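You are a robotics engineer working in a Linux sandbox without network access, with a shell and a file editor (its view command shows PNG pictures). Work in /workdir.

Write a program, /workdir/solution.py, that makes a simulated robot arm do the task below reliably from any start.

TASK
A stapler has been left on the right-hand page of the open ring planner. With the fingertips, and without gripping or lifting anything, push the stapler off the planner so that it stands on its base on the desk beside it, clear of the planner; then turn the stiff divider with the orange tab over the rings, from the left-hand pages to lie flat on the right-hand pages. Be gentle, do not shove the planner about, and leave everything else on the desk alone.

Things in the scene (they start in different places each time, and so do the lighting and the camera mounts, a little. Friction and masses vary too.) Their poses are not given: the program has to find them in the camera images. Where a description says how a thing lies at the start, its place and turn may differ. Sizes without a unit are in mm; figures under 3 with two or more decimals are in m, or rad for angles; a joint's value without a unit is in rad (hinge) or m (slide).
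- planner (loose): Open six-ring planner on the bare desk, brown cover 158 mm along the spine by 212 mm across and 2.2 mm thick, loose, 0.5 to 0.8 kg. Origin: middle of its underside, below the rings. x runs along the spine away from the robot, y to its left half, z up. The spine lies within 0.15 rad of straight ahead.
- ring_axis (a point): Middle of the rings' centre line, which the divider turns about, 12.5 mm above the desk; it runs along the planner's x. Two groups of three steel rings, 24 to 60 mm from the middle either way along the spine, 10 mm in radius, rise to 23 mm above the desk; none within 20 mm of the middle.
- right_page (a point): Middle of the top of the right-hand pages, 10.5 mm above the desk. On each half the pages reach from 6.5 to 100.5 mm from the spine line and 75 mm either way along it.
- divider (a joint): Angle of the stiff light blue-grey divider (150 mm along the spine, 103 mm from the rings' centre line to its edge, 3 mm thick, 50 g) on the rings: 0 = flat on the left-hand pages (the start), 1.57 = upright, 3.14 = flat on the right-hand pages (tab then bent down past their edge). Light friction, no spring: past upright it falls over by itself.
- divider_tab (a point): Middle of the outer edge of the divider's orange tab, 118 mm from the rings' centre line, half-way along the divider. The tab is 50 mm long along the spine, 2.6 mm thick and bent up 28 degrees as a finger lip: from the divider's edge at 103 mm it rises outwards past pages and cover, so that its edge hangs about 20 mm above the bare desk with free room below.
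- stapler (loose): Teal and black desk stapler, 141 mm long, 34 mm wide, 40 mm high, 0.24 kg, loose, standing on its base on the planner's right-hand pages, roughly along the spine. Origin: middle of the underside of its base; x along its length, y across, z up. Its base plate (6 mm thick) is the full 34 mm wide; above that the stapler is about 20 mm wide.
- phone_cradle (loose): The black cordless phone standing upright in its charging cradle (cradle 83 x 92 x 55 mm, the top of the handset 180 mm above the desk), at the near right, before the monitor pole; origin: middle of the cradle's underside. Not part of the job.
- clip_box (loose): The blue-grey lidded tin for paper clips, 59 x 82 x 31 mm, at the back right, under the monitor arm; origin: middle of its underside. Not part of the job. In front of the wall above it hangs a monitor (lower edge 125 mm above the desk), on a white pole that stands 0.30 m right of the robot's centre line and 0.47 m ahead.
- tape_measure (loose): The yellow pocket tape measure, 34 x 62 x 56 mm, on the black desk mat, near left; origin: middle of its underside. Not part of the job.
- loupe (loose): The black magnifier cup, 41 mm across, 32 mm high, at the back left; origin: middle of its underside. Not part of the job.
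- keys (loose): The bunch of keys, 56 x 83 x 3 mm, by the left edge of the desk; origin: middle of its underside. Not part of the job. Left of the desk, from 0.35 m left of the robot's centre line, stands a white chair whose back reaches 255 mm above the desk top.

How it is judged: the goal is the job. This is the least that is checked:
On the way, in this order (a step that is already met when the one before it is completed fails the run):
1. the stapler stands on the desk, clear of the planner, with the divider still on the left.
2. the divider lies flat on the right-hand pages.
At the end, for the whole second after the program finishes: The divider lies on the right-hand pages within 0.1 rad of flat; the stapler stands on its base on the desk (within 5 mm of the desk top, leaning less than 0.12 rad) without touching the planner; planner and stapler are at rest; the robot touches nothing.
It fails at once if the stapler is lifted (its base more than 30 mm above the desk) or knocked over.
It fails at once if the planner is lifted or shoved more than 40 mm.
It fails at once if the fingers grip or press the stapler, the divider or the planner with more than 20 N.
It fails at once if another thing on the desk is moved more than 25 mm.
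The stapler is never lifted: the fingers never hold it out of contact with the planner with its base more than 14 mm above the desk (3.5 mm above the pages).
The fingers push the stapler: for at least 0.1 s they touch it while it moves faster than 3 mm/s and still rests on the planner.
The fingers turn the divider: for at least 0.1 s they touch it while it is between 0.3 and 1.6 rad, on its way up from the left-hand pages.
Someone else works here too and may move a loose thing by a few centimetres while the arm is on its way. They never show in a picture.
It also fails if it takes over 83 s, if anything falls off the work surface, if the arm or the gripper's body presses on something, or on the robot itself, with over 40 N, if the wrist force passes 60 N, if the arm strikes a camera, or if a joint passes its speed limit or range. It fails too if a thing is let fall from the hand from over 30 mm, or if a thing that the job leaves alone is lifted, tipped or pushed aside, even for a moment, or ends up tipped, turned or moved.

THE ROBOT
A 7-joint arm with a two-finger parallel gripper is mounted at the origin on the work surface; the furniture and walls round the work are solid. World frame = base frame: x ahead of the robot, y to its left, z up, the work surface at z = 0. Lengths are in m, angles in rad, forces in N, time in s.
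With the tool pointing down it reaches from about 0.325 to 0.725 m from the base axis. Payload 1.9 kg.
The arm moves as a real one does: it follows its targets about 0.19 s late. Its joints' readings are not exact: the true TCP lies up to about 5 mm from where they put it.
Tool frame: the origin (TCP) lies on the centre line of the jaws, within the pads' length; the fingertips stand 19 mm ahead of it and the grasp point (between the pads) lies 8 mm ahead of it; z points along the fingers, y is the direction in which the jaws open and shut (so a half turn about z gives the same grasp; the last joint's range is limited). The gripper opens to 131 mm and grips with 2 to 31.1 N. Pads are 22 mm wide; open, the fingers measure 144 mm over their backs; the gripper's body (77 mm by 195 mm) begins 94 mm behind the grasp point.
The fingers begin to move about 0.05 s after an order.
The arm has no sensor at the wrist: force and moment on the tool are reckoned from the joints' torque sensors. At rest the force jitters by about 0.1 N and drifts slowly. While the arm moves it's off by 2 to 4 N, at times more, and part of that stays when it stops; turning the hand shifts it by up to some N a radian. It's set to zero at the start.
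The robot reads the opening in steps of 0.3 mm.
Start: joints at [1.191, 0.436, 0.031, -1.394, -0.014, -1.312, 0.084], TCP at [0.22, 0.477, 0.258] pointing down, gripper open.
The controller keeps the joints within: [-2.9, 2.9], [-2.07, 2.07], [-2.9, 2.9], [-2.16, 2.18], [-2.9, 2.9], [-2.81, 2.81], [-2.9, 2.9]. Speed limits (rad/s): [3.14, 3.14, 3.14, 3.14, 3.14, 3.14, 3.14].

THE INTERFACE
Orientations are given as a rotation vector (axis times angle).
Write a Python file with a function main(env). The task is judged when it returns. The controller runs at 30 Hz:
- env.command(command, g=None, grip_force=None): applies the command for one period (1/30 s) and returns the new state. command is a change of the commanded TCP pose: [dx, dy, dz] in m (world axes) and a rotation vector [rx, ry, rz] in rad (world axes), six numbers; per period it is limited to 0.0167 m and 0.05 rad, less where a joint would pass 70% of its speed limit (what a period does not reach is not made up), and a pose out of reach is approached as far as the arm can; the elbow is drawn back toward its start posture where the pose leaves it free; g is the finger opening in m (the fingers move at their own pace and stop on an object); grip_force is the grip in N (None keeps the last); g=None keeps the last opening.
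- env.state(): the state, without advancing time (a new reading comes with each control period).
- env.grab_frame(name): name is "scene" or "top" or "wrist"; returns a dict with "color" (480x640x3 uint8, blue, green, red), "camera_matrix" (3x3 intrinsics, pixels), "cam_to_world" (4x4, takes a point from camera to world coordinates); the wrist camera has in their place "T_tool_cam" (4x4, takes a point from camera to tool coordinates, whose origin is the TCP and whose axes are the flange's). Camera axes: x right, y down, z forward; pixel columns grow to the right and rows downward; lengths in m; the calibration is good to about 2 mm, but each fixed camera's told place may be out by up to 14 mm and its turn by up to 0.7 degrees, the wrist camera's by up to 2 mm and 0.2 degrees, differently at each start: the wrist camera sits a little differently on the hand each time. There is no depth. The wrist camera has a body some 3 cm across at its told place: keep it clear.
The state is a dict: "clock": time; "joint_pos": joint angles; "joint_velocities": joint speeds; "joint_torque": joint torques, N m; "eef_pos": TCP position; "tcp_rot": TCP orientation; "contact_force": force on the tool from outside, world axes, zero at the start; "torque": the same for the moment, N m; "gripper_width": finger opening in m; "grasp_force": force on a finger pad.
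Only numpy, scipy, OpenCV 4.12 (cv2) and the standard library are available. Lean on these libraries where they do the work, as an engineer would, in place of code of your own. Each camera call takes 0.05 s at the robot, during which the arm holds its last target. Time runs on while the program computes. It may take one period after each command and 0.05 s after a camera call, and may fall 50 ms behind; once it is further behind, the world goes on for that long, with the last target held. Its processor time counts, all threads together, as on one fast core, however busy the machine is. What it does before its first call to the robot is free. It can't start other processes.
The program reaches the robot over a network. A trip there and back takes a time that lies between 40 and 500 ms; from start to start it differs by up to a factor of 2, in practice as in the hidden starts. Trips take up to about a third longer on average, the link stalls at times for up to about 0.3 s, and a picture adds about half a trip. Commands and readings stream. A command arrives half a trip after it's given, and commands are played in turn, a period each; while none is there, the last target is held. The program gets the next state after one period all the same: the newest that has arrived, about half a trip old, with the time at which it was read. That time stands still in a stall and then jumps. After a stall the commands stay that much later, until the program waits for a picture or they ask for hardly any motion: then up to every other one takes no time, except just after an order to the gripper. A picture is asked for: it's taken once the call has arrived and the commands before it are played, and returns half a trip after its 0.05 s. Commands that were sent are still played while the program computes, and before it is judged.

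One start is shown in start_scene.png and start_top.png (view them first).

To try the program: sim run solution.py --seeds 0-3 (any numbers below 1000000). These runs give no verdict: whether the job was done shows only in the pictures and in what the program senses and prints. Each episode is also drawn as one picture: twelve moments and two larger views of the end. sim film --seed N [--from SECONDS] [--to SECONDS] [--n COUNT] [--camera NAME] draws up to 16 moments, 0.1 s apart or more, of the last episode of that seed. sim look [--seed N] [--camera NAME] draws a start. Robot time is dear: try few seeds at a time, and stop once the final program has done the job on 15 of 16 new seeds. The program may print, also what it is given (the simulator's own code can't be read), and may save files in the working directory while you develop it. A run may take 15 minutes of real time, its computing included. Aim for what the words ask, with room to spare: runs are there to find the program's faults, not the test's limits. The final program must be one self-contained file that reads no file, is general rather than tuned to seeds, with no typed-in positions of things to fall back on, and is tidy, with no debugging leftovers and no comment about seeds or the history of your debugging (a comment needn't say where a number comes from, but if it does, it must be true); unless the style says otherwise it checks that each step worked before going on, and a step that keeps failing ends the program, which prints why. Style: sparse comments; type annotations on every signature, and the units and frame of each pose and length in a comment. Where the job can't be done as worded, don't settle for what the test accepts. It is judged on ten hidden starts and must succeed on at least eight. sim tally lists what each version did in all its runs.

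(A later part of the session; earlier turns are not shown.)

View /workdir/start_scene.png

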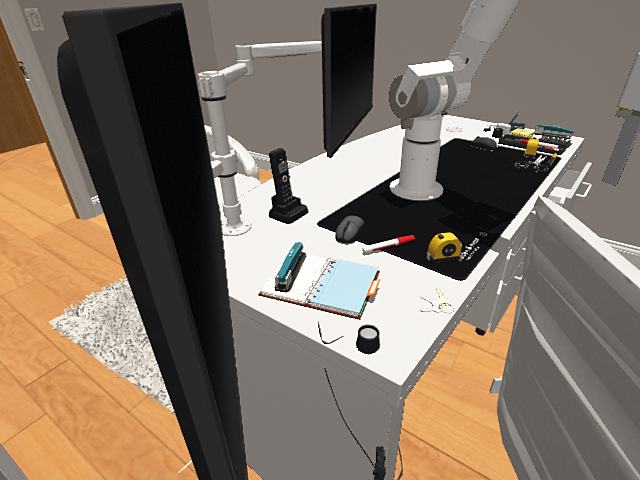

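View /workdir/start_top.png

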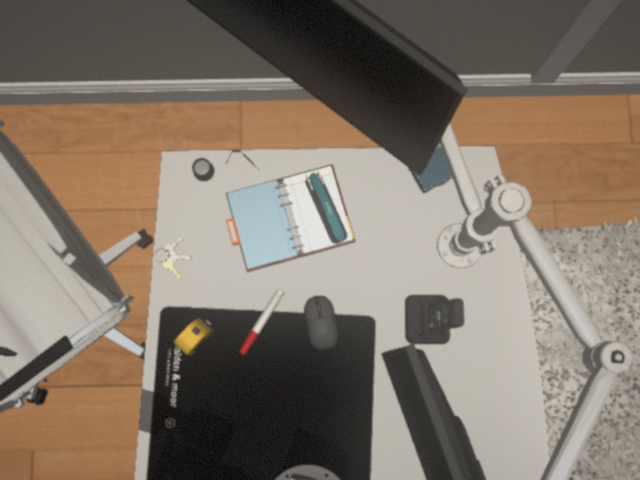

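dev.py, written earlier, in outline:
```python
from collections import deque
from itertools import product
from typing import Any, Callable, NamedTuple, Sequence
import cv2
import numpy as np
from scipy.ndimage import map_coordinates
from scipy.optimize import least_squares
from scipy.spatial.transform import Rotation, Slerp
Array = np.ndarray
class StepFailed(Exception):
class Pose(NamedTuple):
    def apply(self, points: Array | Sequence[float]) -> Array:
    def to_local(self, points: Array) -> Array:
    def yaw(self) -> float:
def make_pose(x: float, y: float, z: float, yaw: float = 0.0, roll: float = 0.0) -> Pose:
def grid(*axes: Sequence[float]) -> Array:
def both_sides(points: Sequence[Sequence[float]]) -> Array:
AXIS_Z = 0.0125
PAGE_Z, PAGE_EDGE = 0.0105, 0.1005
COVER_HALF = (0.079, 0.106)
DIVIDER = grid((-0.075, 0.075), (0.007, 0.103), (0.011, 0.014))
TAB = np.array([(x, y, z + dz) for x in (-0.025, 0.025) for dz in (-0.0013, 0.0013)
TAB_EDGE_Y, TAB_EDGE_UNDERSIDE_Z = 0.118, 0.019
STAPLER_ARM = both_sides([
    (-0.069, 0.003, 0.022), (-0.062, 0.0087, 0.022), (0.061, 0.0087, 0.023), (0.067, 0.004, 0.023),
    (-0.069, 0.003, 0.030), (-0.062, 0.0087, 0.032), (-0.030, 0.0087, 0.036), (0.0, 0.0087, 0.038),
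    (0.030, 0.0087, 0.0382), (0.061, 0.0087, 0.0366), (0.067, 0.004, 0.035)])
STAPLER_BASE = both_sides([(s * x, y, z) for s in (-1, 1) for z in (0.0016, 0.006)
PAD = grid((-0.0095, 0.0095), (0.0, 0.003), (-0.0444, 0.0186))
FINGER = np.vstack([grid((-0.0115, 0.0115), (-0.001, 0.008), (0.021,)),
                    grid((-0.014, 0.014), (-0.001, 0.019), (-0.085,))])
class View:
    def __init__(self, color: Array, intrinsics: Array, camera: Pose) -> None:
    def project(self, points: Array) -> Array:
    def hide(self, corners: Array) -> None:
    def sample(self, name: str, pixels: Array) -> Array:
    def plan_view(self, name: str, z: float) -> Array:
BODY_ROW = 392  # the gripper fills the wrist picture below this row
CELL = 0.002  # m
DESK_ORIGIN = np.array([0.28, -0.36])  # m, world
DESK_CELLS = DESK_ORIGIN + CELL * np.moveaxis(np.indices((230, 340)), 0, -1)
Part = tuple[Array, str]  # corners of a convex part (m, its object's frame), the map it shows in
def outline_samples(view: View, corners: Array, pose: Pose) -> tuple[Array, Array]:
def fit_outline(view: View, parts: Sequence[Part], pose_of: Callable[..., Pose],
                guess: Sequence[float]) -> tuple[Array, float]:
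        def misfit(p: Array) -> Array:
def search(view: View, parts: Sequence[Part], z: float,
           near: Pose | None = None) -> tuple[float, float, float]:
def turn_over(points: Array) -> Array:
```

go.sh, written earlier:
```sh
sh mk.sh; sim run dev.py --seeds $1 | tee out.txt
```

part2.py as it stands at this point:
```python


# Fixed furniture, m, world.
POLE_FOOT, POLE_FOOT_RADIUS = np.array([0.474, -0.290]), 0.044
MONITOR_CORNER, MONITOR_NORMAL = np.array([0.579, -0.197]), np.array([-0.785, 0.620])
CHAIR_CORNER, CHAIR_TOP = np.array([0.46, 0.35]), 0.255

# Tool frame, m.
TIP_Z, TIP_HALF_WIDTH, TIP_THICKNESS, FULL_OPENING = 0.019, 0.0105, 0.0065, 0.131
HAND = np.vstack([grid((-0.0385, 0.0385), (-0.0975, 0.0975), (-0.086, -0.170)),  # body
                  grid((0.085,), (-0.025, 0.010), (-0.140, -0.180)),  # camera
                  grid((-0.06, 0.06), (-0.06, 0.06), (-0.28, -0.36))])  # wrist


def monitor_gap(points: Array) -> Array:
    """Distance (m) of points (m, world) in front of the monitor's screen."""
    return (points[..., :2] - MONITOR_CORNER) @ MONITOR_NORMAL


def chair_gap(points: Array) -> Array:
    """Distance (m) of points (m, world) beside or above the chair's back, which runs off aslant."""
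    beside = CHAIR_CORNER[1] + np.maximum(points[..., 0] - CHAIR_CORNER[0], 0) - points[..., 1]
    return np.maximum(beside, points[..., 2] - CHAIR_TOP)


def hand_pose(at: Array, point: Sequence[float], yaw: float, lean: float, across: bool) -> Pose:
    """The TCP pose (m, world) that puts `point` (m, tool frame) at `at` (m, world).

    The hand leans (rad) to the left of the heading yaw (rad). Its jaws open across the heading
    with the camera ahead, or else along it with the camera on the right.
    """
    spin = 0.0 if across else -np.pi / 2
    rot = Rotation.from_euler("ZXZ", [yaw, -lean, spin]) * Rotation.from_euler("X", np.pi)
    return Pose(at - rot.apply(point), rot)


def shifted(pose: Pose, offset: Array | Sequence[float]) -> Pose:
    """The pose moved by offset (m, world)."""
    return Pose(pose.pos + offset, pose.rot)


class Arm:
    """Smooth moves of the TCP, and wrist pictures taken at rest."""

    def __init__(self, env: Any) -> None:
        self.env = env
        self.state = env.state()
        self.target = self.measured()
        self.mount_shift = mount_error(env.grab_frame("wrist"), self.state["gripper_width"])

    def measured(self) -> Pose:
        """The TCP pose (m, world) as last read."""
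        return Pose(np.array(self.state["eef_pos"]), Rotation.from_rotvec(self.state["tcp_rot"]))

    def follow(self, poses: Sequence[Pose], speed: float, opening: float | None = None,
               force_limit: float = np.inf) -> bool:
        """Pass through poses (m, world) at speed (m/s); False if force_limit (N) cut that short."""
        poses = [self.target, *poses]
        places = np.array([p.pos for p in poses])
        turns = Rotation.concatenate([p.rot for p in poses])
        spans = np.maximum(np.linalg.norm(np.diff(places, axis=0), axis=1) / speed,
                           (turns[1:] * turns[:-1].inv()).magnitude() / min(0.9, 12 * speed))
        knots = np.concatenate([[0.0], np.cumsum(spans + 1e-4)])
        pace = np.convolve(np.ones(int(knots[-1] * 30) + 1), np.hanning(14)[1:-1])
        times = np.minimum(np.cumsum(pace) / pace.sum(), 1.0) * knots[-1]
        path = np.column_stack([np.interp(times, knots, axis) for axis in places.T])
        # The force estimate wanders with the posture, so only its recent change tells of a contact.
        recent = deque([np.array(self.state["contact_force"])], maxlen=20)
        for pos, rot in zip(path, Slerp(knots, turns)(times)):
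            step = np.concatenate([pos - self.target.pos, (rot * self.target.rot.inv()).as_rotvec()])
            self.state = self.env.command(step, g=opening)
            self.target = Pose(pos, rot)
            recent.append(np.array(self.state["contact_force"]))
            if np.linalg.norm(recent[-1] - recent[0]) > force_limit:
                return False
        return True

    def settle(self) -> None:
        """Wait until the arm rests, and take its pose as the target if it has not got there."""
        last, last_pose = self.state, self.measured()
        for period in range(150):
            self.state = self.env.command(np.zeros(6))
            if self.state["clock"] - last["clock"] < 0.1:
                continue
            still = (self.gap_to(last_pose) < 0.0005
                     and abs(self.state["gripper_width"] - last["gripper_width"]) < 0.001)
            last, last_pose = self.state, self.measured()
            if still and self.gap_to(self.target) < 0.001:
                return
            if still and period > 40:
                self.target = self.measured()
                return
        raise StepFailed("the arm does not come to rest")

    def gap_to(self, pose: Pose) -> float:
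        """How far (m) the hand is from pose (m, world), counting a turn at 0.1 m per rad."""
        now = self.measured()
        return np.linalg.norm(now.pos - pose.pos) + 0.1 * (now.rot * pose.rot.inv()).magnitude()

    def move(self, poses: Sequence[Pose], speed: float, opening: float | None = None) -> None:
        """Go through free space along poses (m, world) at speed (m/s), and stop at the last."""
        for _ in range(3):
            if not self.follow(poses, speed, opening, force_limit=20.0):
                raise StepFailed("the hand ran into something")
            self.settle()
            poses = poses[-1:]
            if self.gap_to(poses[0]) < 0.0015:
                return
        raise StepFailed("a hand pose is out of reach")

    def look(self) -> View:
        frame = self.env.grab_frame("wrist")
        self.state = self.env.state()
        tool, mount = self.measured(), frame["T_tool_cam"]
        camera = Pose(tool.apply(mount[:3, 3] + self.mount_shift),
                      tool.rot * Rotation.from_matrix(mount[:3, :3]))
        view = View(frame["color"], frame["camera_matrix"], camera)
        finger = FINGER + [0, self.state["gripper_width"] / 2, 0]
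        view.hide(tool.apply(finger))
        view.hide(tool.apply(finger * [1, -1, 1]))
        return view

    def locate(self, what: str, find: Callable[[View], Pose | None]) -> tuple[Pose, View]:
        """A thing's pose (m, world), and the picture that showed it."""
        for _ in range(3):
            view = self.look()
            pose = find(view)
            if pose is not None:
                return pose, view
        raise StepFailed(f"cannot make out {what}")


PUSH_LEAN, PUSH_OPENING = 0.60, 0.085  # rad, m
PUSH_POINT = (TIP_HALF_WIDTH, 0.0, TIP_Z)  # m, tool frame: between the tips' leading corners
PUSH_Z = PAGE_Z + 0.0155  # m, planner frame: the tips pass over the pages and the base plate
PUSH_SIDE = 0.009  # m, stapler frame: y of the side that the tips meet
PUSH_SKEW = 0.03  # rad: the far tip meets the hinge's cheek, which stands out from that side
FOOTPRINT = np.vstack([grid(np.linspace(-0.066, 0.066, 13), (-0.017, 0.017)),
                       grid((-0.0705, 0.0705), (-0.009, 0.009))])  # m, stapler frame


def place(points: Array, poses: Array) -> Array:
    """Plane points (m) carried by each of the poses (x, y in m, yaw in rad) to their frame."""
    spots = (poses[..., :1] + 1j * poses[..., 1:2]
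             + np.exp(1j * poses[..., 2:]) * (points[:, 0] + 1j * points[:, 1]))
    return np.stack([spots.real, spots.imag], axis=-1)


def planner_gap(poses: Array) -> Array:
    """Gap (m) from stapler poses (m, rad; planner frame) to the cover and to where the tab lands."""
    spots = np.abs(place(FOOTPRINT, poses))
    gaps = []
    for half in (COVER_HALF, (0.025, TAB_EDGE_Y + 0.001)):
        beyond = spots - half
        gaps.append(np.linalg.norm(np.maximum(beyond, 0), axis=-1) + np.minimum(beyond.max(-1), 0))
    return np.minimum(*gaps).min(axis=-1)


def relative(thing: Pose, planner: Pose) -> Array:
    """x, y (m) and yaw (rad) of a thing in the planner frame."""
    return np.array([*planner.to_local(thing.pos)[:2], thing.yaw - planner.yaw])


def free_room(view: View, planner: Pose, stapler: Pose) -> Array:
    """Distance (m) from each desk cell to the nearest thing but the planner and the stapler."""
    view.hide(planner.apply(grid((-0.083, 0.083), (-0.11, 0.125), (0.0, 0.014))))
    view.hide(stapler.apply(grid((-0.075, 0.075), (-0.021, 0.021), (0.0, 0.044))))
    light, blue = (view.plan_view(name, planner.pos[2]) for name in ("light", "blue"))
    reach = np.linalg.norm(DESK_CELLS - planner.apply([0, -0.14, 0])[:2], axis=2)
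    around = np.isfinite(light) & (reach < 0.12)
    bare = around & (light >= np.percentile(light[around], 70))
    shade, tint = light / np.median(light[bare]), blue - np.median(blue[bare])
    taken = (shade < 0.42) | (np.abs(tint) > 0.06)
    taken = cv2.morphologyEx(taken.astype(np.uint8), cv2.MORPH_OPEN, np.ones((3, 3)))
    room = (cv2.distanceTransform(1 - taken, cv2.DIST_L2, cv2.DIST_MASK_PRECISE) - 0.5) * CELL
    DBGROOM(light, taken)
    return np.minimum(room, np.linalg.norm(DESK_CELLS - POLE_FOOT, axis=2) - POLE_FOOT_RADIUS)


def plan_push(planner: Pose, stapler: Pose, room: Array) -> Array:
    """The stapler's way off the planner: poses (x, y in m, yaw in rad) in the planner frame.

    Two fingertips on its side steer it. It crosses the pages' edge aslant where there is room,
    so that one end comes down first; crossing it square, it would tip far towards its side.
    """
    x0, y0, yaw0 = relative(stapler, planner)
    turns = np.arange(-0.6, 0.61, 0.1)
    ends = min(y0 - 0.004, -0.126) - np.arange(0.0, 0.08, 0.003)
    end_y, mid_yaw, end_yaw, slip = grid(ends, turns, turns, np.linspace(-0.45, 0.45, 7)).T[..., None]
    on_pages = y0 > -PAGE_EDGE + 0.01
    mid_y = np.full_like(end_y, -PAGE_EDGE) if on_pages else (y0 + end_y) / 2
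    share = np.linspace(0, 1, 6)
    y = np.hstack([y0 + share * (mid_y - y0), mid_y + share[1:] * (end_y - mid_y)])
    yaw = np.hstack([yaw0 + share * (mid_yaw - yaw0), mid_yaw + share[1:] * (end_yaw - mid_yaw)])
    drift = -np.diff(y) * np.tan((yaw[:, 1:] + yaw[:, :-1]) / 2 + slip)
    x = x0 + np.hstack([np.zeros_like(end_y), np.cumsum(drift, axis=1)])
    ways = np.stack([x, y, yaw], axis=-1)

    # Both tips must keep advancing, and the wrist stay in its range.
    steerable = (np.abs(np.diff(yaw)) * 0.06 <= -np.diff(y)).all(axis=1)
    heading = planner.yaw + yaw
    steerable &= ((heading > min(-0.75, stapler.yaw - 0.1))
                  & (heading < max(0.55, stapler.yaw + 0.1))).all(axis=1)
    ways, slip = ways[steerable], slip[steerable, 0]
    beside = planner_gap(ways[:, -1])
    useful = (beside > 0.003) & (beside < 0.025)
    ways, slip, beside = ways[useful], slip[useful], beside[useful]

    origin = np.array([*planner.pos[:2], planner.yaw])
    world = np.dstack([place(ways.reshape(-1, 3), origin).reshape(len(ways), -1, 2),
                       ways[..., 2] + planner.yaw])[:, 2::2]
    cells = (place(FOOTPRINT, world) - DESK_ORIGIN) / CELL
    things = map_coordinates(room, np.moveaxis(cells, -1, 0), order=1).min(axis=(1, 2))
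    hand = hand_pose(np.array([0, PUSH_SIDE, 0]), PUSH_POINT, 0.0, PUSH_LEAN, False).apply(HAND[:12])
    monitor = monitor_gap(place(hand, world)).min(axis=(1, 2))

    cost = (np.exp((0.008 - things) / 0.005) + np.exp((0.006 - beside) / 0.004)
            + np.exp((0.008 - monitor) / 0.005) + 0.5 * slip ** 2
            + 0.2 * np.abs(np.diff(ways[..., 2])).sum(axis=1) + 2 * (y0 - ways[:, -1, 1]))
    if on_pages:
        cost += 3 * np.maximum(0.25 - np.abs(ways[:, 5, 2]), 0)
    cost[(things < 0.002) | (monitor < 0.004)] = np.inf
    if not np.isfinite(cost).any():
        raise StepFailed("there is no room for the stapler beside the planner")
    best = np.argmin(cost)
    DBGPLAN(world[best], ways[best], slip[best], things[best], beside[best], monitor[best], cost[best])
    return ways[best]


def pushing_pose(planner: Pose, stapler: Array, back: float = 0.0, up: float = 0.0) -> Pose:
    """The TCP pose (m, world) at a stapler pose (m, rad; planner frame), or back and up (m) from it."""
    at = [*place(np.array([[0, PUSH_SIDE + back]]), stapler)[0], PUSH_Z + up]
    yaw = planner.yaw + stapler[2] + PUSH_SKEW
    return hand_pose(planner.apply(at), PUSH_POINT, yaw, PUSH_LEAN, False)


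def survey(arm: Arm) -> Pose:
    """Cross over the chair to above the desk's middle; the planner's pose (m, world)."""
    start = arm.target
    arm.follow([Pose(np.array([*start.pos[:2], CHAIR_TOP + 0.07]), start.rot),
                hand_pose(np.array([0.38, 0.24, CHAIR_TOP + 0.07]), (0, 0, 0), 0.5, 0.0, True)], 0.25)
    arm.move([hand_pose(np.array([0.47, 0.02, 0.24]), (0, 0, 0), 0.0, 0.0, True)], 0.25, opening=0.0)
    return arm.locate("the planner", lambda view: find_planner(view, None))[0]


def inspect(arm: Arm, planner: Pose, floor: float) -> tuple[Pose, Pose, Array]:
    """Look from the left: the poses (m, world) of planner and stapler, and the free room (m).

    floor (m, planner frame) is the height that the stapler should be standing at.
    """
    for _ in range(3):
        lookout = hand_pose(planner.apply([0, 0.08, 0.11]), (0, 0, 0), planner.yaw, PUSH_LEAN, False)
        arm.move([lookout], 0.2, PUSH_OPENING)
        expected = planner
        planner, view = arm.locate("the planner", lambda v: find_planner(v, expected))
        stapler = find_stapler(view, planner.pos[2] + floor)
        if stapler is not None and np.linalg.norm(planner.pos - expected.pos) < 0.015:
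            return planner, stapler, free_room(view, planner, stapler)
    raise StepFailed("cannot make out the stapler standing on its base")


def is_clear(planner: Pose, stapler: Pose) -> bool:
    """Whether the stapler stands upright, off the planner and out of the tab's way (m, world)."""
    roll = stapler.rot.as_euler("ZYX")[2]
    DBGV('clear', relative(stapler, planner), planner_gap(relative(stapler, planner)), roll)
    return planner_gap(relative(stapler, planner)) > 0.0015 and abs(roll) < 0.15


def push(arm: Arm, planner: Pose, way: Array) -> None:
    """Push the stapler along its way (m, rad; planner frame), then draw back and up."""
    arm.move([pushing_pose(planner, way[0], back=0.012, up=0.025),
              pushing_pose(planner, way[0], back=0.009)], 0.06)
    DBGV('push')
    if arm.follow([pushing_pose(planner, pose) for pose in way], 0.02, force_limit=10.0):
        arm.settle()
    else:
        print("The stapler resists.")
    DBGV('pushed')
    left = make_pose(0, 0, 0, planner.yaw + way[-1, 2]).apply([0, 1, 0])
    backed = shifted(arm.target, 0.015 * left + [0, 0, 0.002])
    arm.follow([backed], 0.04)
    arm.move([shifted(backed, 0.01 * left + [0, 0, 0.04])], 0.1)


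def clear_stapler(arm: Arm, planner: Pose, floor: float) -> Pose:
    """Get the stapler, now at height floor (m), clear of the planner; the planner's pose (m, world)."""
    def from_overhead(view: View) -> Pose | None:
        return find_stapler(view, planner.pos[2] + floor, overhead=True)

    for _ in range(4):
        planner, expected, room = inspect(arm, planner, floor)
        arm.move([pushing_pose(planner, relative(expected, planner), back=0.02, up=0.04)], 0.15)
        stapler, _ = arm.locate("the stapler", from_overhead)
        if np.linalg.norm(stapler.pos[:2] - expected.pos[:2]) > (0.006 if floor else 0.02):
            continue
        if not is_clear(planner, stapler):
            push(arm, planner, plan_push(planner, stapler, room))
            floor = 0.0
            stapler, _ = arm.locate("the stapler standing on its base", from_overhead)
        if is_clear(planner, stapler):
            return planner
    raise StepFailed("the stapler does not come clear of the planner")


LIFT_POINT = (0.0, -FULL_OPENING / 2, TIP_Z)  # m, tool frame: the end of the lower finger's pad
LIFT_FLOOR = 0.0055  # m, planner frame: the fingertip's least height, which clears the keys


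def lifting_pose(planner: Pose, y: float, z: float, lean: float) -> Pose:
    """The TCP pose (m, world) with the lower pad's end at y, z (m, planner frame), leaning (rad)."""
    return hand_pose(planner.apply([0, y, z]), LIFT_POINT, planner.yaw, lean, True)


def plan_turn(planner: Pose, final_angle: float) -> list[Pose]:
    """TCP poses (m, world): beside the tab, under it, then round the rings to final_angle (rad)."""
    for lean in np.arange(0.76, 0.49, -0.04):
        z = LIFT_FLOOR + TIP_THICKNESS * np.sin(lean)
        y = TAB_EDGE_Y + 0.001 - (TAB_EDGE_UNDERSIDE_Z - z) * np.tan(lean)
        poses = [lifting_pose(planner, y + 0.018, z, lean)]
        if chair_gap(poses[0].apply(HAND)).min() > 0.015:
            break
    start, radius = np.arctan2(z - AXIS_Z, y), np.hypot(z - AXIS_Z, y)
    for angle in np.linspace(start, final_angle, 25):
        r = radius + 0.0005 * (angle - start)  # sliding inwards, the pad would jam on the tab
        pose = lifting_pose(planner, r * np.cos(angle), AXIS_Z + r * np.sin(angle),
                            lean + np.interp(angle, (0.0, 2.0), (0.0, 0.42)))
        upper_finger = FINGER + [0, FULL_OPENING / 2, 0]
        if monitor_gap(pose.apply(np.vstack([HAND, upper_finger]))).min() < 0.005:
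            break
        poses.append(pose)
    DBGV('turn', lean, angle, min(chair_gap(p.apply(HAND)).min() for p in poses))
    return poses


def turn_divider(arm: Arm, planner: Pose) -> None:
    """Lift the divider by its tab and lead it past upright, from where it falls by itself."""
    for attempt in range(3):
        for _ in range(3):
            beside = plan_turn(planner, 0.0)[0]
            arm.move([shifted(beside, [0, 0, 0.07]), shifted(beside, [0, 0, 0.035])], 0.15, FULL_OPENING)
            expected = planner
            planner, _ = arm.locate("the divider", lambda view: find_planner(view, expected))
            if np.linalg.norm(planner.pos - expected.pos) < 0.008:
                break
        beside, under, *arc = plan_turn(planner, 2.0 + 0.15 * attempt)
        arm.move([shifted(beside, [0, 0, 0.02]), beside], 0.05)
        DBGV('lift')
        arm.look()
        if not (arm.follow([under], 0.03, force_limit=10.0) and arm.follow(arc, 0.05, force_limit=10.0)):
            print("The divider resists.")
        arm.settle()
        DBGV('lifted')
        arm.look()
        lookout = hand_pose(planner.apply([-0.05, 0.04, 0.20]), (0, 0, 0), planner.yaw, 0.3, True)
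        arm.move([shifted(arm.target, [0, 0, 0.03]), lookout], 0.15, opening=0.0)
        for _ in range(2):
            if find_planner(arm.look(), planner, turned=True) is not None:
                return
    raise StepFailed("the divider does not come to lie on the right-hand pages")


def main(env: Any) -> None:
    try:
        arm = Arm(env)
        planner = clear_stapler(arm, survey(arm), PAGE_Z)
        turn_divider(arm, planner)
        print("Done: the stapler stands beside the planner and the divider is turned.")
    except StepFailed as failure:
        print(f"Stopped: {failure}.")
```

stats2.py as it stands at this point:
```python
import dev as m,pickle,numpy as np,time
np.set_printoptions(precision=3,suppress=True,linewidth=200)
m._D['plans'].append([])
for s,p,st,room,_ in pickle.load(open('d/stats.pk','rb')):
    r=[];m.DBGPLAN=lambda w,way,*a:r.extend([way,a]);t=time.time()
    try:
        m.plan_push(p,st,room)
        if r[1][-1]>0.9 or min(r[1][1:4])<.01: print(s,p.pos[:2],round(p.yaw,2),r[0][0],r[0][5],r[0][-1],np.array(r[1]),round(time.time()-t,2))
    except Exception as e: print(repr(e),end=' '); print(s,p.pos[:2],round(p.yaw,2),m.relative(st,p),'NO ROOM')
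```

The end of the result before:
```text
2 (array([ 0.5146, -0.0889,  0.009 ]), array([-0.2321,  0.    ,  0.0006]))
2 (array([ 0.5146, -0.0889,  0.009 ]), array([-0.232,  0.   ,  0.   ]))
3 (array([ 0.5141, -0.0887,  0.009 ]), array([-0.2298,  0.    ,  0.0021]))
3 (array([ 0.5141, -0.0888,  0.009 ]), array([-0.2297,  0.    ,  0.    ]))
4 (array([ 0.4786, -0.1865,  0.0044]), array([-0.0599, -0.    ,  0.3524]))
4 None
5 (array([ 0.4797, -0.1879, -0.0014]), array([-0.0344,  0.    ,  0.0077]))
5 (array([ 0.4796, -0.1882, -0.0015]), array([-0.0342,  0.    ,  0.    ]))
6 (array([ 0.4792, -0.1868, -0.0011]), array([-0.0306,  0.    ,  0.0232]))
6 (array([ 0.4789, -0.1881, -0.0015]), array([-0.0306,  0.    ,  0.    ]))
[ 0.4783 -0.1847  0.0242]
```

```bash
cd /workdir; python3 - <<'E'
s=open('part2.py').read()
s=s.replace('''FOOTPRINT =''','''PUSH_EXTRA = 0.003  # m: the stapler comes off the pages leaning, and settles back when let go
FOOTPRINT =''',1)
s=s.replace("- 0.5) * CELL\n","- 1.0) * CELL\n")
s=s.replace('''    ways, slip, beside = ways[useful], slip[useful], beside[useful]

    origin = np.array([*planner.pos[:2], planner.yaw])
    world = np.dstack([place(ways.reshape(-1, 3), origin).reshape(len(ways), -1, 2),
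                       ways[..., 2] + planner.yaw])[:, 2::2]
''','''    ways, slip, beside = ways[useful], slip[useful], beside[useful]

    world = ways[:, 2::2] @ make_pose(0, 0, 0, planner.yaw).rot.as_matrix().T
    world += [*planner.pos[:2], planner.yaw]
''')
a=s.index('def inspect');b=s.index('LIFT_POINT =')
s=s[:a]+'''def inspect(arm: Arm, planner: Pose, floor: float) -> tuple[Pose, Pose]:
    """Look from the left: the poses (m, world) of the planner and the stapler.

    floor (m, planner frame) is the height that the stapler should be standing at.
    """
    for _ in range(3):
        lookout = hand_pose(planner.apply([0, 0.08, 0.11]), (0, 0, 0), planner.yaw, PUSH_LEAN, False)
        arm.move([lookout], 0.2, PUSH_OPENING)
        expected = planner
        planner, view = arm.locate("the planner", lambda v: find_planner(v, expected))
        stapler = find_stapler(view, planner.pos[2] + floor)
        if stapler is not None and not has_moved(planner, expected, 0.015):
            return planner, stapler
    raise StepFailed("cannot make out the stapler standing on its base")


def has_moved(now: Pose, before: Pose, by: float) -> bool:
    """Whether a thing (poses in m, world) has slid by more than `by` (m), or turned as far."""
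    return max(np.linalg.norm(now.pos[:2] - before.pos[:2]), 0.07 * abs(now.yaw - before.yaw)) > by


def is_clear(planner: Pose, stapler: Pose) -> bool:
    """Whether the stapler stands upright, off the planner and out of the tab's way (m, world)."""
    roll = stapler.rot.as_euler("ZYX")[2]
    DBGV('clear', relative(stapler, planner), planner_gap(relative(stapler, planner)), roll)
    return planner_gap(relative(stapler, planner)) > 0.0015 and abs(roll) < 0.12


def push(arm: Arm, planner: Pose, way: Array, extra: float) -> None:
    """Push the stapler along its way (m, rad; planner frame) and extra (m) further."""
    poses = [pushing_pose(planner, pose) for pose in way]
    poses.append(pushing_pose(planner, way[-1], back=-extra))
    DBGV('push')
    if arm.follow(poses, 0.02, force_limit=10.0):
        arm.settle()
    else:
        print("The stapler resists.")
    DBGV('pushed')
    DBGLOOK(arm)


def draw_back(arm: Arm) -> None:
    """Take the fingertips off the stapler's side, slowly, and raise them above it."""
    back = -arm.target.rot.apply([1, 0, 0]) * [1, 1, 0]
    back /= np.linalg.norm(back)
    arm.follow([shifted(arm.target, 0.017 * back + [0, 0, 0.002])], 0.025)
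    arm.move([shifted(arm.target, 0.010 * back + [0, 0, 0.04])], 0.1)


def clear_stapler(arm: Arm, planner: Pose, floor: float) -> tuple[Pose, Pose]:
    """Get the stapler, now at height floor (m), clear of the planner; both their poses (m, world)."""
    def from_overhead(view: View) -> Pose | None:
        return find_stapler(view, planner.pos[2] + floor, overhead=True)

    for _ in range(4):
        planner, expected = inspect(arm, planner, floor)
        arm.move([pushing_pose(planner, relative(expected, planner), back=0.02, up=0.04)], 0.15)
        stapler, view = arm.locate("the stapler", from_overhead)
        if has_moved(stapler, expected, 0.006 if floor else 0.02):
            continue
        if not is_clear(planner, stapler):
            way = plan_push(planner, stapler, free_room(view, planner, stapler))
            arm.move([pushing_pose(planner, way[0], back=0.012, up=0.025),
                      pushing_pose(planner, way[0], back=0.009)], 0.06)
            if not has_moved(arm.locate("the stapler", from_overhead)[0], stapler, 0.006):
                push(arm, planner, way, PUSH_EXTRA if floor else 0.0)
                floor = 0.0
            draw_back(arm)
            stapler, _ = arm.locate("the stapler standing on its base", from_overhead)
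        if is_clear(planner, stapler):
            return planner, stapler
    raise StepFailed("the stapler does not come clear of the planner")


'''+s[b:]
a=s.index('def turn_divider');
s=s[:a]+'''def approach_tab(arm: Arm, planner: Pose, stapler: Pose) -> tuple[Pose, Pose]:
    """Hover by the tab, with the stapler still out of its way; both their poses (m, world)."""
    for _ in range(3):
        beside = plan_turn(planner, 0.0)[0]
        arm.move([shifted(beside, [0, 0, 0.07]), shifted(beside, [0, 0, 0.035])], 0.15, FULL_OPENING)
        expected = planner
        planner, view = arm.locate("the divider", lambda v: find_planner(v, expected))
        seen = find_stapler(view, planner.pos[2])
        if not has_moved(planner, expected, 0.008) and not (seen and has_moved(seen, stapler, 0.012)):
            return planner, stapler
        arm.follow([shifted(beside, [0, 0, 0.08])], 0.15)
        planner, stapler = clear_stapler(arm, planner, 0.0)
    raise StepFailed("the planner or the stapler keeps moving")


def turn_divider(arm: Arm, planner: Pose, stapler: Pose) -> None:
    """Lift the divider by its tab and lead it past upright, from where it falls by itself.

    The poses (m, world) are those last seen.
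    """
    for attempt in range(3):
        planner, stapler = approach_tab(arm, planner, stapler)
        beside, under, *arc = plan_turn(planner, 2.0 + 0.15 * attempt)
        arm.move([shifted(beside, [0, 0, 0.02]), beside], 0.05)
        DBGV('lift')
        if not (arm.follow([under], 0.03, force_limit=10.0) and arm.follow(arc, 0.05, force_limit=10.0)):
            print("The divider resists.")
        arm.settle()
        DBGV('lifted')
        lookout = hand_pose(planner.apply([-0.05, 0.0, 0.20]), (0, 0, 0), planner.yaw, 0.3, True)
        arm.move([shifted(arm.target, [0, 0, 0.03]), lookout], 0.15, opening=0.0)
        for _ in range(2):
            view = arm.look()
            turned = find_planner(view, planner, turned=True)
            if turned is not None:
                seen = find_stapler(view, turned.pos[2])
                if seen is None or planner_gap(relative(seen, turned)) < 0:
                    raise StepFailed("the divider is turned, but the stapler is not seen clear of it")
                DBGV('final', planner_gap(relative(seen, turned)))
                return
    raise StepFailed("the divider does not come to lie on the right-hand pages")


def main(env: Any) -> None:
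    try:
        arm = Arm(env)
        planner, stapler = clear_stapler(arm, survey(arm), PAGE_Z)
        turn_divider(arm, planner, stapler)
        print("Done: the stapler stands beside the planner and the divider is turned.")
    except StepFailed as failure:
        print(f"Stopped: {failure}.")
'''
open('part2.py','w').write(s)
E
sed -i 's/^class _Env/def DBGLOOK(arm): v=arm.look(); find_stapler(v,-0.001,True)\nclass _Env/' devhead.py; sh mk.sh
cat > fake.py <<'E'
import dev as m,pickle,numpy as np
from scipy.spatial.transform import Rotation as R
np.set_printoptions(precision=3,suppress=True,linewidth=200)
for n in 'DBG DBGV DBGPLAN DBGLOOK'.split(): setattr(m,n,lambda*a:0)
m.mount_error=lambda*a:np.zeros(3); m.Arm.look=lambda s:None
class Env:
    def __init__(s): s.p=np.array([.22,.477,.258]);s.r=R.from_rotvec([2.64,1.69,0]);s.g=.131;s.t=0;s.L=[]
    def state(s): return dict(clock=s.t,eef_pos=s.p,tcp_rot=s.r.as_rotvec(),gripper_width=s.g,contact_force=np.zeros(3))
    def command(s,c,g=None):
        s.p=s.p+c[:3];s.r=R.from_rotvec(c[3:])*s.r;s.t+=1/30
        if g is not None: s.g+=np.clip(g-s.g,-.006,.006)
        F=m.FINGER+[0,s.g/2,0];P=m.Pose(s.p,s.r).apply(np.vstack([m.HAND,F,F*[1,-1,1]]))
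        hi=P[P[:,2]>.11]
        s.L.append([m.monitor_gap(hi).min(),m.chair_gap(P).min(),P[:8,2].min(),np.linalg.norm(P[:,:2]-m.POLE_FOOT,axis=1).min(),np.linalg.norm(P[:,:2]-[.272,-.125],axis=1).min(),s.t]);return s.state()
    def grab_frame(s,n): pass
push=m.push;A=[]
for s,p,st,room,_ in pickle.load(open('d/stats.pk','rb')):
    if s in(64,95): continue
    p=m.shifted(p,[.007,0,0]);S=[m.shifted(st,[.007,0,0])]
    m.find_planner=lambda*a,**k:p;m.find_stapler=lambda*a,**k:S[0];m.free_room=lambda*a:np.roll(room,3,0)
    def pu(arm,pl,way,e): push(arm,pl,way,e);S[0]=m.make_pose(*pl.apply([*way[-1,:2],0]),pl.yaw+way[-1,2])
    m.push=pu;m.print=lambda*a:0;e=Env();m._main(e);L=np.array(e.L)[60:];A.append(L.min(0))
    if (L.min(0)[:5]<[.015,.015,.055,.08,.06]).any(): print(s,p.pos,round(p.yaw,2),L.min(0)[:5],L[L.argmin(0)[:5],5],round(e.t,1))
print(np.min(A,0))
E
python3 fake.py
```

```text
3 [ 0.556 -0.012  0.   ] 0.19 [0.013 0.033 0.064 0.124 0.123] [11.033 20.567 20.567 14.733 15.433] 28.0
14 [ 0.495 -0.093  0.   ] -0.33 [0.019 0.071 0.064 0.073 0.07 ] [11.267  2.033 19.833 13.933 13.933] 27.3
32 [ 0.526 -0.039  0.   ] 0.06 [0.03  0.033 0.064 0.079 0.108] [14.433 19.9   19.9   14.433 16.433] 27.4
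35 [0.496 0.102 0.   ] 0.13 [0.116 0.003 0.084 0.212 0.16 ] [14.033 17.8   19.4   14.033  3.7  ] 26.8
39 [ 0.511 -0.08   0.   ] -0.06 [0.013 0.056 0.064 0.082 0.099] [13.7   18.733 19.367 13.7   11.233] 26.8
51 [ 0.522 -0.08   0.   ] -0.63 [0.024 0.071 0.064 0.079 0.091] [ 9.433  2.033 20.133 14.4   14.4  ] 27.6
57 [0.477 0.078 0.   ] 0.0 [0.014 0.016 0.084 0.215 0.158] [15.8   21.833 21.833  3.2   10.867] 29.3
70 [0.504 0.106 0.   ] 0.41 [ 0.078 -0.003  0.084  0.215  0.159] [13.9   18.267 19.867  3.2    3.7  ] 27.3
73 [ 0.468 -0.074  0.   ] -0.4 [0.05  0.071 0.064 0.08  0.046] [10.9    2.033 19.333 13.667 13.667] 26.8
74 [0.467 0.103 0.   ] -0.01 [ 0.129 -0.006  0.084  0.215  0.134] [ 3.2   18.1   19.7    3.2   14.333] 27.1
87 [ 0.512 -0.058  0.   ] 0.18 [0.021 0.039 0.064 0.075 0.101] [10.4   19.067 19.333 13.667 15.533] 26.8
93 [ 0.513 -0.078  0.   ] 0.03 [0.017 0.044 0.064 0.079 0.1  ] [10.633 18.867 19.267 13.5   13.5  ] 26.7
94 [ 0.503 -0.068  0.   ] -0.51 [0.037 0.071 0.064 0.08  0.081] [14.233  2.033 19.633 14.233 13.1  ] 27.1
96 [ 0.55  -0.049  0.   ] -0.04 [0.013 0.056 0.064 0.079 0.107] [10.933 19.667 20.3   14.833 16.333] 27.8
[ 0.013 -0.006  0.064  0.073  0.046  2.033]
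```

```bash
cd /workdir; sed -i 's/np.arange(0.76, 0.49, -0.04)/np.arange(0.76, 0.41, -0.04)/; s/lifting_pose(planner, y + 0.018, z, lean)/lifting_pose(planner, TAB_EDGE_Y + 0.008, z, lean)/' part2.py; sh go.sh 64,54,12,23,70,39,57,46
```

```text
seed 64: ran (37.38 s, 1.25 s of it while the program computed)
  peaks (forces smoothed over 0.04 s; joint_speed as a share of its limit): {'wrist_N': 2.16, 'joint_speed': 0.38}
  printed:
      0.1 pads [ 0.0011 -0.0019  0.0015] 0.77
      6.0 planner [ 0.4623 -0.0316  0.0002 -0.1013] 0.91
      9.4 planner [ 0.4617 -0.0313 -0.0013 -0.1079] 0.88
      9.4 stapler [ 0.4587 -0.0989 -0.0654] 0.85
      11.3 stapler [ 0.4585 -0.0988 -0.0655  0.0102] 0.86
      11.3 clear [ 0.0041 -0.0675  0.0424] -0.056 0.0102
      plan [ 0.004 -0.067  0.042] [ 0.015 -0.1    0.3  ] [ 0.043 -0.159  0.3  ] slip,things,beside,mon,cost [0.15  0.026 0.024 0.044 0.287]
      13.6 stapler [ 0.4583 -0.0989 -0.0638  0.014 ] 0.82
      13.6 push
      20.1 pushed
      20.3 stapler [ 0.4859 -0.19    0.1612  0.3579] 0.79
      22.9 stapler [ 0.4862 -0.1914  0.1942  0.0098] 0.89
      22.9 clear [ 0.0416 -0.1565  0.302 ] 0.0205 0.0098
      22.9 turn 0.76 0.0 0.0322
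      25.9 planner [ 0.4615 -0.0324 -0.0019 -0.1072] 0.76
      25.9 stapler [ 0.4866 -0.1922  0.1962] 0.85
      25.9 turn 0.76 2.0 0.0316
      27.6 lift
      33.5 lifted
      35.9 planner [ 0.4619 -0.0303 -0.0013 -0.1036] 0.83
      35.9 stapler [ 0.4864 -0.192   0.1963] 0.91
      35.9 final 0.0219
    Done: the stapler stands beside the planner and the divider is turned.
      q [ 0.22  0.27 -0.57 -1.99 -0.74 -1.48  0.04] [ 1.19  0.92  0.05 -1.27  0.11 -0.36  2.26]
      file /workdir/d/r223672293.pkl
seed 54: ran (38.36 s, 1.14 s of it while the program computed)
  peaks (forces smoothed over 0.04 s; joint_speed as a share of its limit): {'wrist_N': 3.21, 'joint_speed': 0.42}
  printed:
      0.2 pads [ 0.0008 -0.0023  0.0016] 0.74
      6.1 planner [ 0.4842 -0.0337  0.0017  0.1879] 0.96
      9.2 planner [ 0.4824 -0.0337 -0.0007  0.1815] 0.86
      9.2 stapler [ 0.4892 -0.0975  0.0742] 0.89
      11.4 stapler [ 0.4892 -0.0975  0.0746 -0.0038] 0.84
      11.4 clear [-0.0048 -0.064  -0.1069] -0.0601 -0.0038
      plan [-0.005 -0.064 -0.107] [ 0.004 -0.1    0.3  ] [ 0.028 -0.156  0.2  ] slip,things,beside,mon,cost [0.15  0.024 0.02  0.032 0.372]
      13.7 stapler [ 0.4893 -0.0972  0.0766  0.0001] 0.79
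      13.7 push
      20.1 pushed
      20.3 stapler [ 0.5356 -0.1786  0.3471  0.3644] 0.8
      23.3 stapler [ 0.536  -0.1798  0.3794 -0.0018] 0.88
      23.3 clear [ 0.0264 -0.1534  0.1978] 0.0178 -0.0018
      23.3 turn 0.76 0.0 0.0328
      26.4 planner [ 0.4834 -0.0341 -0.0018  0.1857] 0.75
      26.4 stapler [ 0.5371 -0.1804  0.3729] 0.76
      26.4 turn 0.76 2.0 0.0317
      28.1 lift
      34.2 lifted
      36.8 planner [ 0.4839 -0.0325 -0.0009  0.1861] 0.82
      36.8 stapler [ 0.5372 -0.1801  0.3807] 0.89
      36.8 final 0.0187
    Done: the stapler stands beside the planner and the divider is turned.
      q [ 0.22  0.27 -0.65 -2.03 -0.93 -1.48  0.04] [ 1.19  0.98  0.05 -1.27  0.11 -0.16  2.15]
      file /workdir/d/r223679112.pkl
seed 12: ran (37.88 s, 1.17 s of it while the program computed)
  peaks (forces smoothed over 0.04 s; joint_speed as a share of its limit): {'wrist_N': 5.05, 'joint_speed': 0.43}
  printed:
      0.1 pads [ 0.0013 -0.0014 -0.001 ] 0.72
      6.0 planner [ 0.5114  0.0957 -0.0007  0.0233] 0.89
      9.3 planner [ 0.5107  0.0957 -0.0013  0.0205] 0.77
      9.3 stapler [ 0.5102  0.0294 -0.0916] 0.89
      11.2 stapler [ 0.5102  0.0294 -0.0905  0.0037] 0.85
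      11.2 clear [-0.0019 -0.0663 -0.111 ] -0.0578 0.0037
      plan [-0.002 -0.066 -0.111] [-0.009 -0.1   -0.3  ] [-0.029 -0.165 -0.3  ] slip,things,beside,mon,cost [-0.     0.066  0.025  0.079  0.245]
      13.4 stapler [ 0.5103  0.0296 -0.089   0.0102] 0.79
      13.4 push
      20.1 pushed
      20.3 stapler [ 0.4859 -0.0663 -0.3127  0.3386] 0.79
      22.9 stapler [ 0.4851 -0.0689 -0.2804  0.0076] 0.88
      22.9 clear [-0.029  -0.1641 -0.3009] 0.0237 0.0076
      22.9 turn 0.48 0.0 0.0199
      26.4 planner [ 0.511   0.0956 -0.0016  0.0244] 0.8
      26.4 stapler [ 0.4842 -0.0695 -0.2705] 0.86
      26.4 turn 0.48 2.0 0.0197
      28.0 lift
      34.3 lifted
      36.4 planner [ 0.5112  0.097  -0.0011  0.0246] 0.85
      36.4 stapler [ 0.485  -0.0691 -0.2792] 0.91
      36.4 final 0.0252
    Done: the stapler stands beside the planner and the divider is turned.
      q [ 0.22  0.27 -0.38 -1.67 -0.62 -1.48  0.04] [ 1.19  0.96  0.2  -1.26  0.11 -0.99  2.41]
      file /workdir/d/r223673414.pkl
seed 23: ran (38.53 s, 1.08 s of it while the program computed)
  peaks (forces smoothed over 0.04 s; joint_speed as a share of its limit): {'wrist_N': 2.2, 'joint_speed': 0.33}
  printed:
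      0.2 pads [ 0.0003 -0.0013 -0.0019] 0.72
      6.1 planner [ 0.5122 -0.0738  0.0002 -0.6104] 0.91
      10.3 planner [ 0.5124 -0.0728 -0.0009 -0.6154] 0.76
      10.3 stapler [ 0.4792 -0.1221 -0.6939] 0.87
      12.4 stapler [ 0.4792 -0.1227 -0.6948 -0.0036] 0.85
      12.4 clear [ 0.0017 -0.0599 -0.0795] -0.0639 -0.0036
      plan [ 0.002 -0.06  -0.079] [-0.011 -0.1    0.4  ] [-0.023 -0.15  -0.   ] slip,things,beside,mon,cost [-0.45   0.016  0.014  0.042  0.816]
      14.5 stapler [ 0.4792 -0.1226 -0.6932  0.0003] 0.77
      14.5 push
      20.8 pushed
      21.1 stapler [ 0.4143 -0.182  -0.6468  0.352 ] 0.76
      23.9 stapler [ 0.4137 -0.1828 -0.6162  0.0012] 0.79
      23.9 clear [-0.017  -0.1469 -0.0008] 0.0109 0.0012
      23.9 turn 0.76 0.0 0.2999
      27.1 planner [ 0.5119 -0.0744 -0.0012 -0.6127] 0.76
      27.1 stapler [ 0.4133 -0.1844 -0.6118] 0.72
      27.1 turn 0.76 2.0 0.2997
      28.7 lift
      34.6 lifted
      37.0 planner [ 0.5129 -0.0733 -0.0008 -0.6107] 0.89
      37.0 stapler [ 0.4135 -0.1843 -0.6139] 0.8
      37.0 final 0.012
    Done: the stapler stands beside the planner and the divider is turned.
      q [ 0.16  0.27 -0.37 -1.82 -0.6  -1.91  0.04] [ 1.19  1.15  0.24 -0.88  0.11 -0.82  2.51]
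      file /workdir/d/r223675661.pkl
seed 70: ran (37.9 s, 1.15 s of it while the program computed)
  peaks (forces smoothed over 0.04 s; joint_speed as a share of its limit): {'wrist_N': 6.25, 'joint_speed': 0.5}
  printed:
      0.1 pads [ 0.0006 -0.0033 -0.0011] 0.74
      6.2 planner [ 0.4918  0.1111 -0.0016  0.4338] 0.9
      9.1 planner [ 0.4905  0.1111 -0.0018  0.4324] 0.81
      9.1 stapler [0.5194 0.0543 0.2851] 0.87
      11.2 stapler [0.5197 0.0543 0.2868 0.0022] 0.89
      11.2 clear [ 0.0027 -0.0638 -0.1456] -0.0622 0.0022
      plan [ 0.003 -0.064 -0.146] [-0.006 -0.1   -0.3  ] [-0.026 -0.165 -0.3  ] slip,things,beside,mon,cost [-0.     0.099  0.024  0.09   0.245]
      13.1 stapler [0.5195 0.0545 0.2872 0.007 ] 0.82
      13.1 push
      19.7 pushed
      19.9 stapler [ 0.5367 -0.048   0.116   0.2392] 0.8
      22.5 stapler [ 0.5366 -0.0487  0.1292  0.0093] 0.89
      22.5 clear [-0.0251 -0.1644 -0.3032] 0.0229 0.0093
      22.5 turn 0.44 0.0 0.0089
      26.0 planner [ 0.4914  0.1111 -0.0017  0.4338] 0.89
      26.0 stapler [ 0.5365 -0.0492  0.1358] 0.81
      26.0 turn 0.44 2.0 0.009
      27.8 lift
      34.3 lifted
      36.4 planner [ 0.4916  0.112  -0.0013  0.4338] 0.88
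      36.4 stapler [ 0.5373 -0.0493  0.1295] 0.91
      36.4 final 0.0241
    Done: the stapler stands beside the planner and the divider is turned.
      q [ 0.22  0.27 -0.45 -1.81 -0.76 -1.48  0.04] [ 1.19  0.93  0.1  -1.27  0.11 -0.77  2.21]
      file /workdir/d/r223713910.pkl
seed 39: ran (38.18 s, 1.27 s of it while the program computed)
  peaks (forces smoothed over 0.04 s; joint_speed as a share of its limit): {'wrist_N': 2.3, 'joint_speed': 0.36}
  printed:
      0.2 pads [ 0.0015 -0.0003  0.0002] 0.75
      6.1 planner [ 0.5138 -0.0775 -0.0007 -0.0694] 0.9
      9.5 planner [ 0.5138 -0.0772 -0.0015 -0.0716] 0.88
      9.5 stapler [ 0.5102 -0.1379 -0.1484] 0.87
      11.5 stapler [ 0.5101 -0.138  -0.1488  0.0038] 0.88
      11.5 clear [ 0.0007 -0.0609 -0.0772] -0.0629 0.0038
      plan [ 0.001 -0.061 -0.077] [-0.013 -0.1    0.3  ] [-0.025 -0.147  0.1  ] slip,things,beside,mon,cost [-0.45   0.007  0.006  0.018  2.672]
      13.8 stapler [ 0.5101 -0.1378 -0.1469  0.009 ] 0.83
      13.8 push
      20.1 pushed
      20.3 stapler [ 0.4807 -0.2183 -0.0038  0.3423] 0.8
      23.1 stapler [ 0.4802 -0.2201  0.0306  0.0032] 0.88
      23.1 clear [-0.0233 -0.1449  0.1022] 0.0046 0.0032
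      23.1 turn 0.76 0.0 0.0621
      26.2 planner [ 0.5139 -0.0781 -0.0015 -0.071 ] 0.74
      26.2 stapler [ 0.4808 -0.2207  0.0313] 0.88
      26.2 turn 0.76 2.0 0.0629
      28.0 lift
      34.2 lifted
      36.6 planner [ 0.5142 -0.0767 -0.0013 -0.0681] 0.87
      36.6 stapler [ 0.4808 -0.2208  0.0332] 0.88
      36.6 final 0.0057
    Done: the stapler stands beside the planner and the divider is turned.
      q [ 0.22  0.27 -0.49 -1.94 -0.81 -1.48  0.04] [ 1.19  0.96  0.05 -1.27  0.11 -0.39  2.2 ]
      file /workdir/d/r223713010.pkl
seed 57: ran (51.93 s, 1.85 s of it while the program computed)
  peaks (forces smoothed over 0.04 s; joint_speed as a share of its limit): {'wrist_N': 13.4, 'joint_speed': 0.44}
  printed:
      0.2 pads [ 0.0017 -0.0014 -0.0013] 0.75
      6.1 planner [ 0.4751  0.0809 -0.0001  0.0102] 0.89
      9.4 planner [ 0.474   0.0816 -0.0012  0.0089] 0.76
      9.4 stapler [0.4731 0.0146 0.0775] 0.87
      11.5 stapler [ 0.4727  0.0144  0.0782 -0.0017] 0.88
      11.5 clear [-0.0019 -0.0672  0.0694] -0.0573 -0.0017
      plan [-0.002 -0.067  0.069] [ 0.029 -0.1    0.5  ] [ 0.068 -0.165 -0.4  ] slip,things,beside,mon,cost [0.45  0.003 0.005 0.018 4.828]
      13.7 stapler [0.4728 0.0147 0.0803 0.0017] 0.8
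      13.7 push
      21.9 pushed
      22.2 stapler [ 0.5371 -0.0757 -0.4136  0.3616] 0.66
      25.1 stapler [ 0.5366 -0.0768 -0.3959  0.    ] 0.84
      25.1 clear [ 0.0611 -0.1589 -0.4048] -0.0017 0.0
      27.4 planner [ 0.4738  0.0819 -0.0013  0.0081] 0.78
      27.4 stapler [ 0.5345 -0.0758 -0.393 ] 0.81
      30.3 stapler [ 0.5367 -0.0767 -0.3956  0.0019] 0.84
      30.3 clear [ 0.0616 -0.1591 -0.4037] -0.0015 0.0019
      plan [ 0.062 -0.159 -0.404] [ 0.061 -0.166 -0.4  ] [ 0.06  -0.172 -0.4  ] slip,things,beside,mon,cost [0.3   0.014 0.012 0.019 0.737]
      32.3 stapler [ 0.5366 -0.0766 -0.3947  0.0044] 0.75
      32.3 push
    The stapler resists.
      33.9 pushed
      34.1 stapler [ 0.5359 -0.0826 -0.3963  0.0361] 0.72
      36.8 stapler [ 0.5361 -0.0826 -0.4104  0.0037] 0.76
      36.8 clear [ 0.061  -0.165  -0.4185] 0.0036 0.0037
      36.8 turn 0.48 0.0 0.02
      40.4 planner [ 0.4742  0.0814 -0.0014  0.0101] 0.83
      40.4 stapler [ 0.5341 -0.0829 -0.4121] 0.77
      40.4 turn 0.48 2.0 0.0199
      42.1 lift
      48.2 lifted
      50.4 planner [ 0.4744  0.0823 -0.0014  0.0109] 0.86
      50.4 stapler [ 0.5351 -0.0832 -0.4079] 0.84
      50.4 final 0.0049
    Done: the stapler stands beside the planner and the divider is turned.
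      q [ 0.22  0.27 -0.47 -1.99 -0.68 -1.48  0.04] [ 1.19  1.03  0.19 -1.24  0.11 -0.4   2.44]
      file /workdir/d/r223732919.pkl
seed 46: ran (38.68 s, 1.2 s of it while the program computed)
  peaks (forces smoothed over 0.04 s; joint_speed as a share of its limit): {'wrist_N': 1.28, 'joint_speed': 0.39}
  printed:
      0.2 pads [ 0.0021 -0.0014  0.0001] 0.8
      6.3 planner [ 0.5238 -0.0149  0.0002 -0.0115] 0.97
      9.7 planner [ 0.5227 -0.0149 -0.0007 -0.0165] 0.88
      9.7 stapler [ 0.5269 -0.0825  0.073 ] 0.85
      11.8 stapler [ 0.5264 -0.0822  0.0723  0.0088] 0.87
      11.8 clear [ 0.0048 -0.0672  0.0888] -0.0567 0.0088
      plan [ 0.005 -0.067  0.089] [ 0.006 -0.1    0.3  ] [ 0.016 -0.162  0.3  ] slip,things,beside,mon,cost [-0.15   0.034  0.02   0.027  0.301]
      14.1 stapler [ 0.5265 -0.0819  0.0733  0.0092] 0.75
      14.1 push
      20.4 pushed
      20.8 stapler [ 0.5349 -0.1726  0.255   0.3735] 0.77
      23.7 stapler [ 0.5357 -0.1749  0.2861  0.0084] 0.87
      23.7 clear [ 0.0157 -0.1598  0.3026] 0.0179 0.0084
      23.7 turn 0.76 0.0 0.0328
      26.7 planner [ 0.5231 -0.0155 -0.0017 -0.0135] 0.83
      26.7 stapler [ 0.5371 -0.1754  0.2799] 0.86
      26.7 turn 0.76 2.0 0.0318
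      28.6 lift
      34.6 lifted
      37.1 planner [ 0.5237 -0.0136 -0.0008 -0.0126] 0.81
      37.1 stapler [ 0.5372 -0.1752  0.288 ] 0.9
      37.1 final 0.0196
    Done: the stapler stands beside the planner and the divider is turned.
      q [ 0.22  0.27 -0.53 -1.86 -0.78 -1.48  0.04] [ 1.19  0.98  0.05 -1.27  0.11 -0.38  2.15]
      file /workdir/d/r223720130.pkl
seed 12 drawn, picture: /workdir/pics/film_16_12.png
seed 23 drawn, picture: /workdir/pics/film_16_23.png
seed 39 drawn, picture: /workdir/pics/film_16_39.png
seed 46 drawn, picture: /workdir/pics/film_16_46.png
seed 54 drawn, picture: /workdir/pics/film_16_54.png
seed 57 drawn, picture: /workdir/pics/film_16_57.png
seed 64 drawn, picture: /workdir/pics/film_16_64.png
seed 70 drawn, picture: /workdir/pics/film_16_70.png
8 run
```

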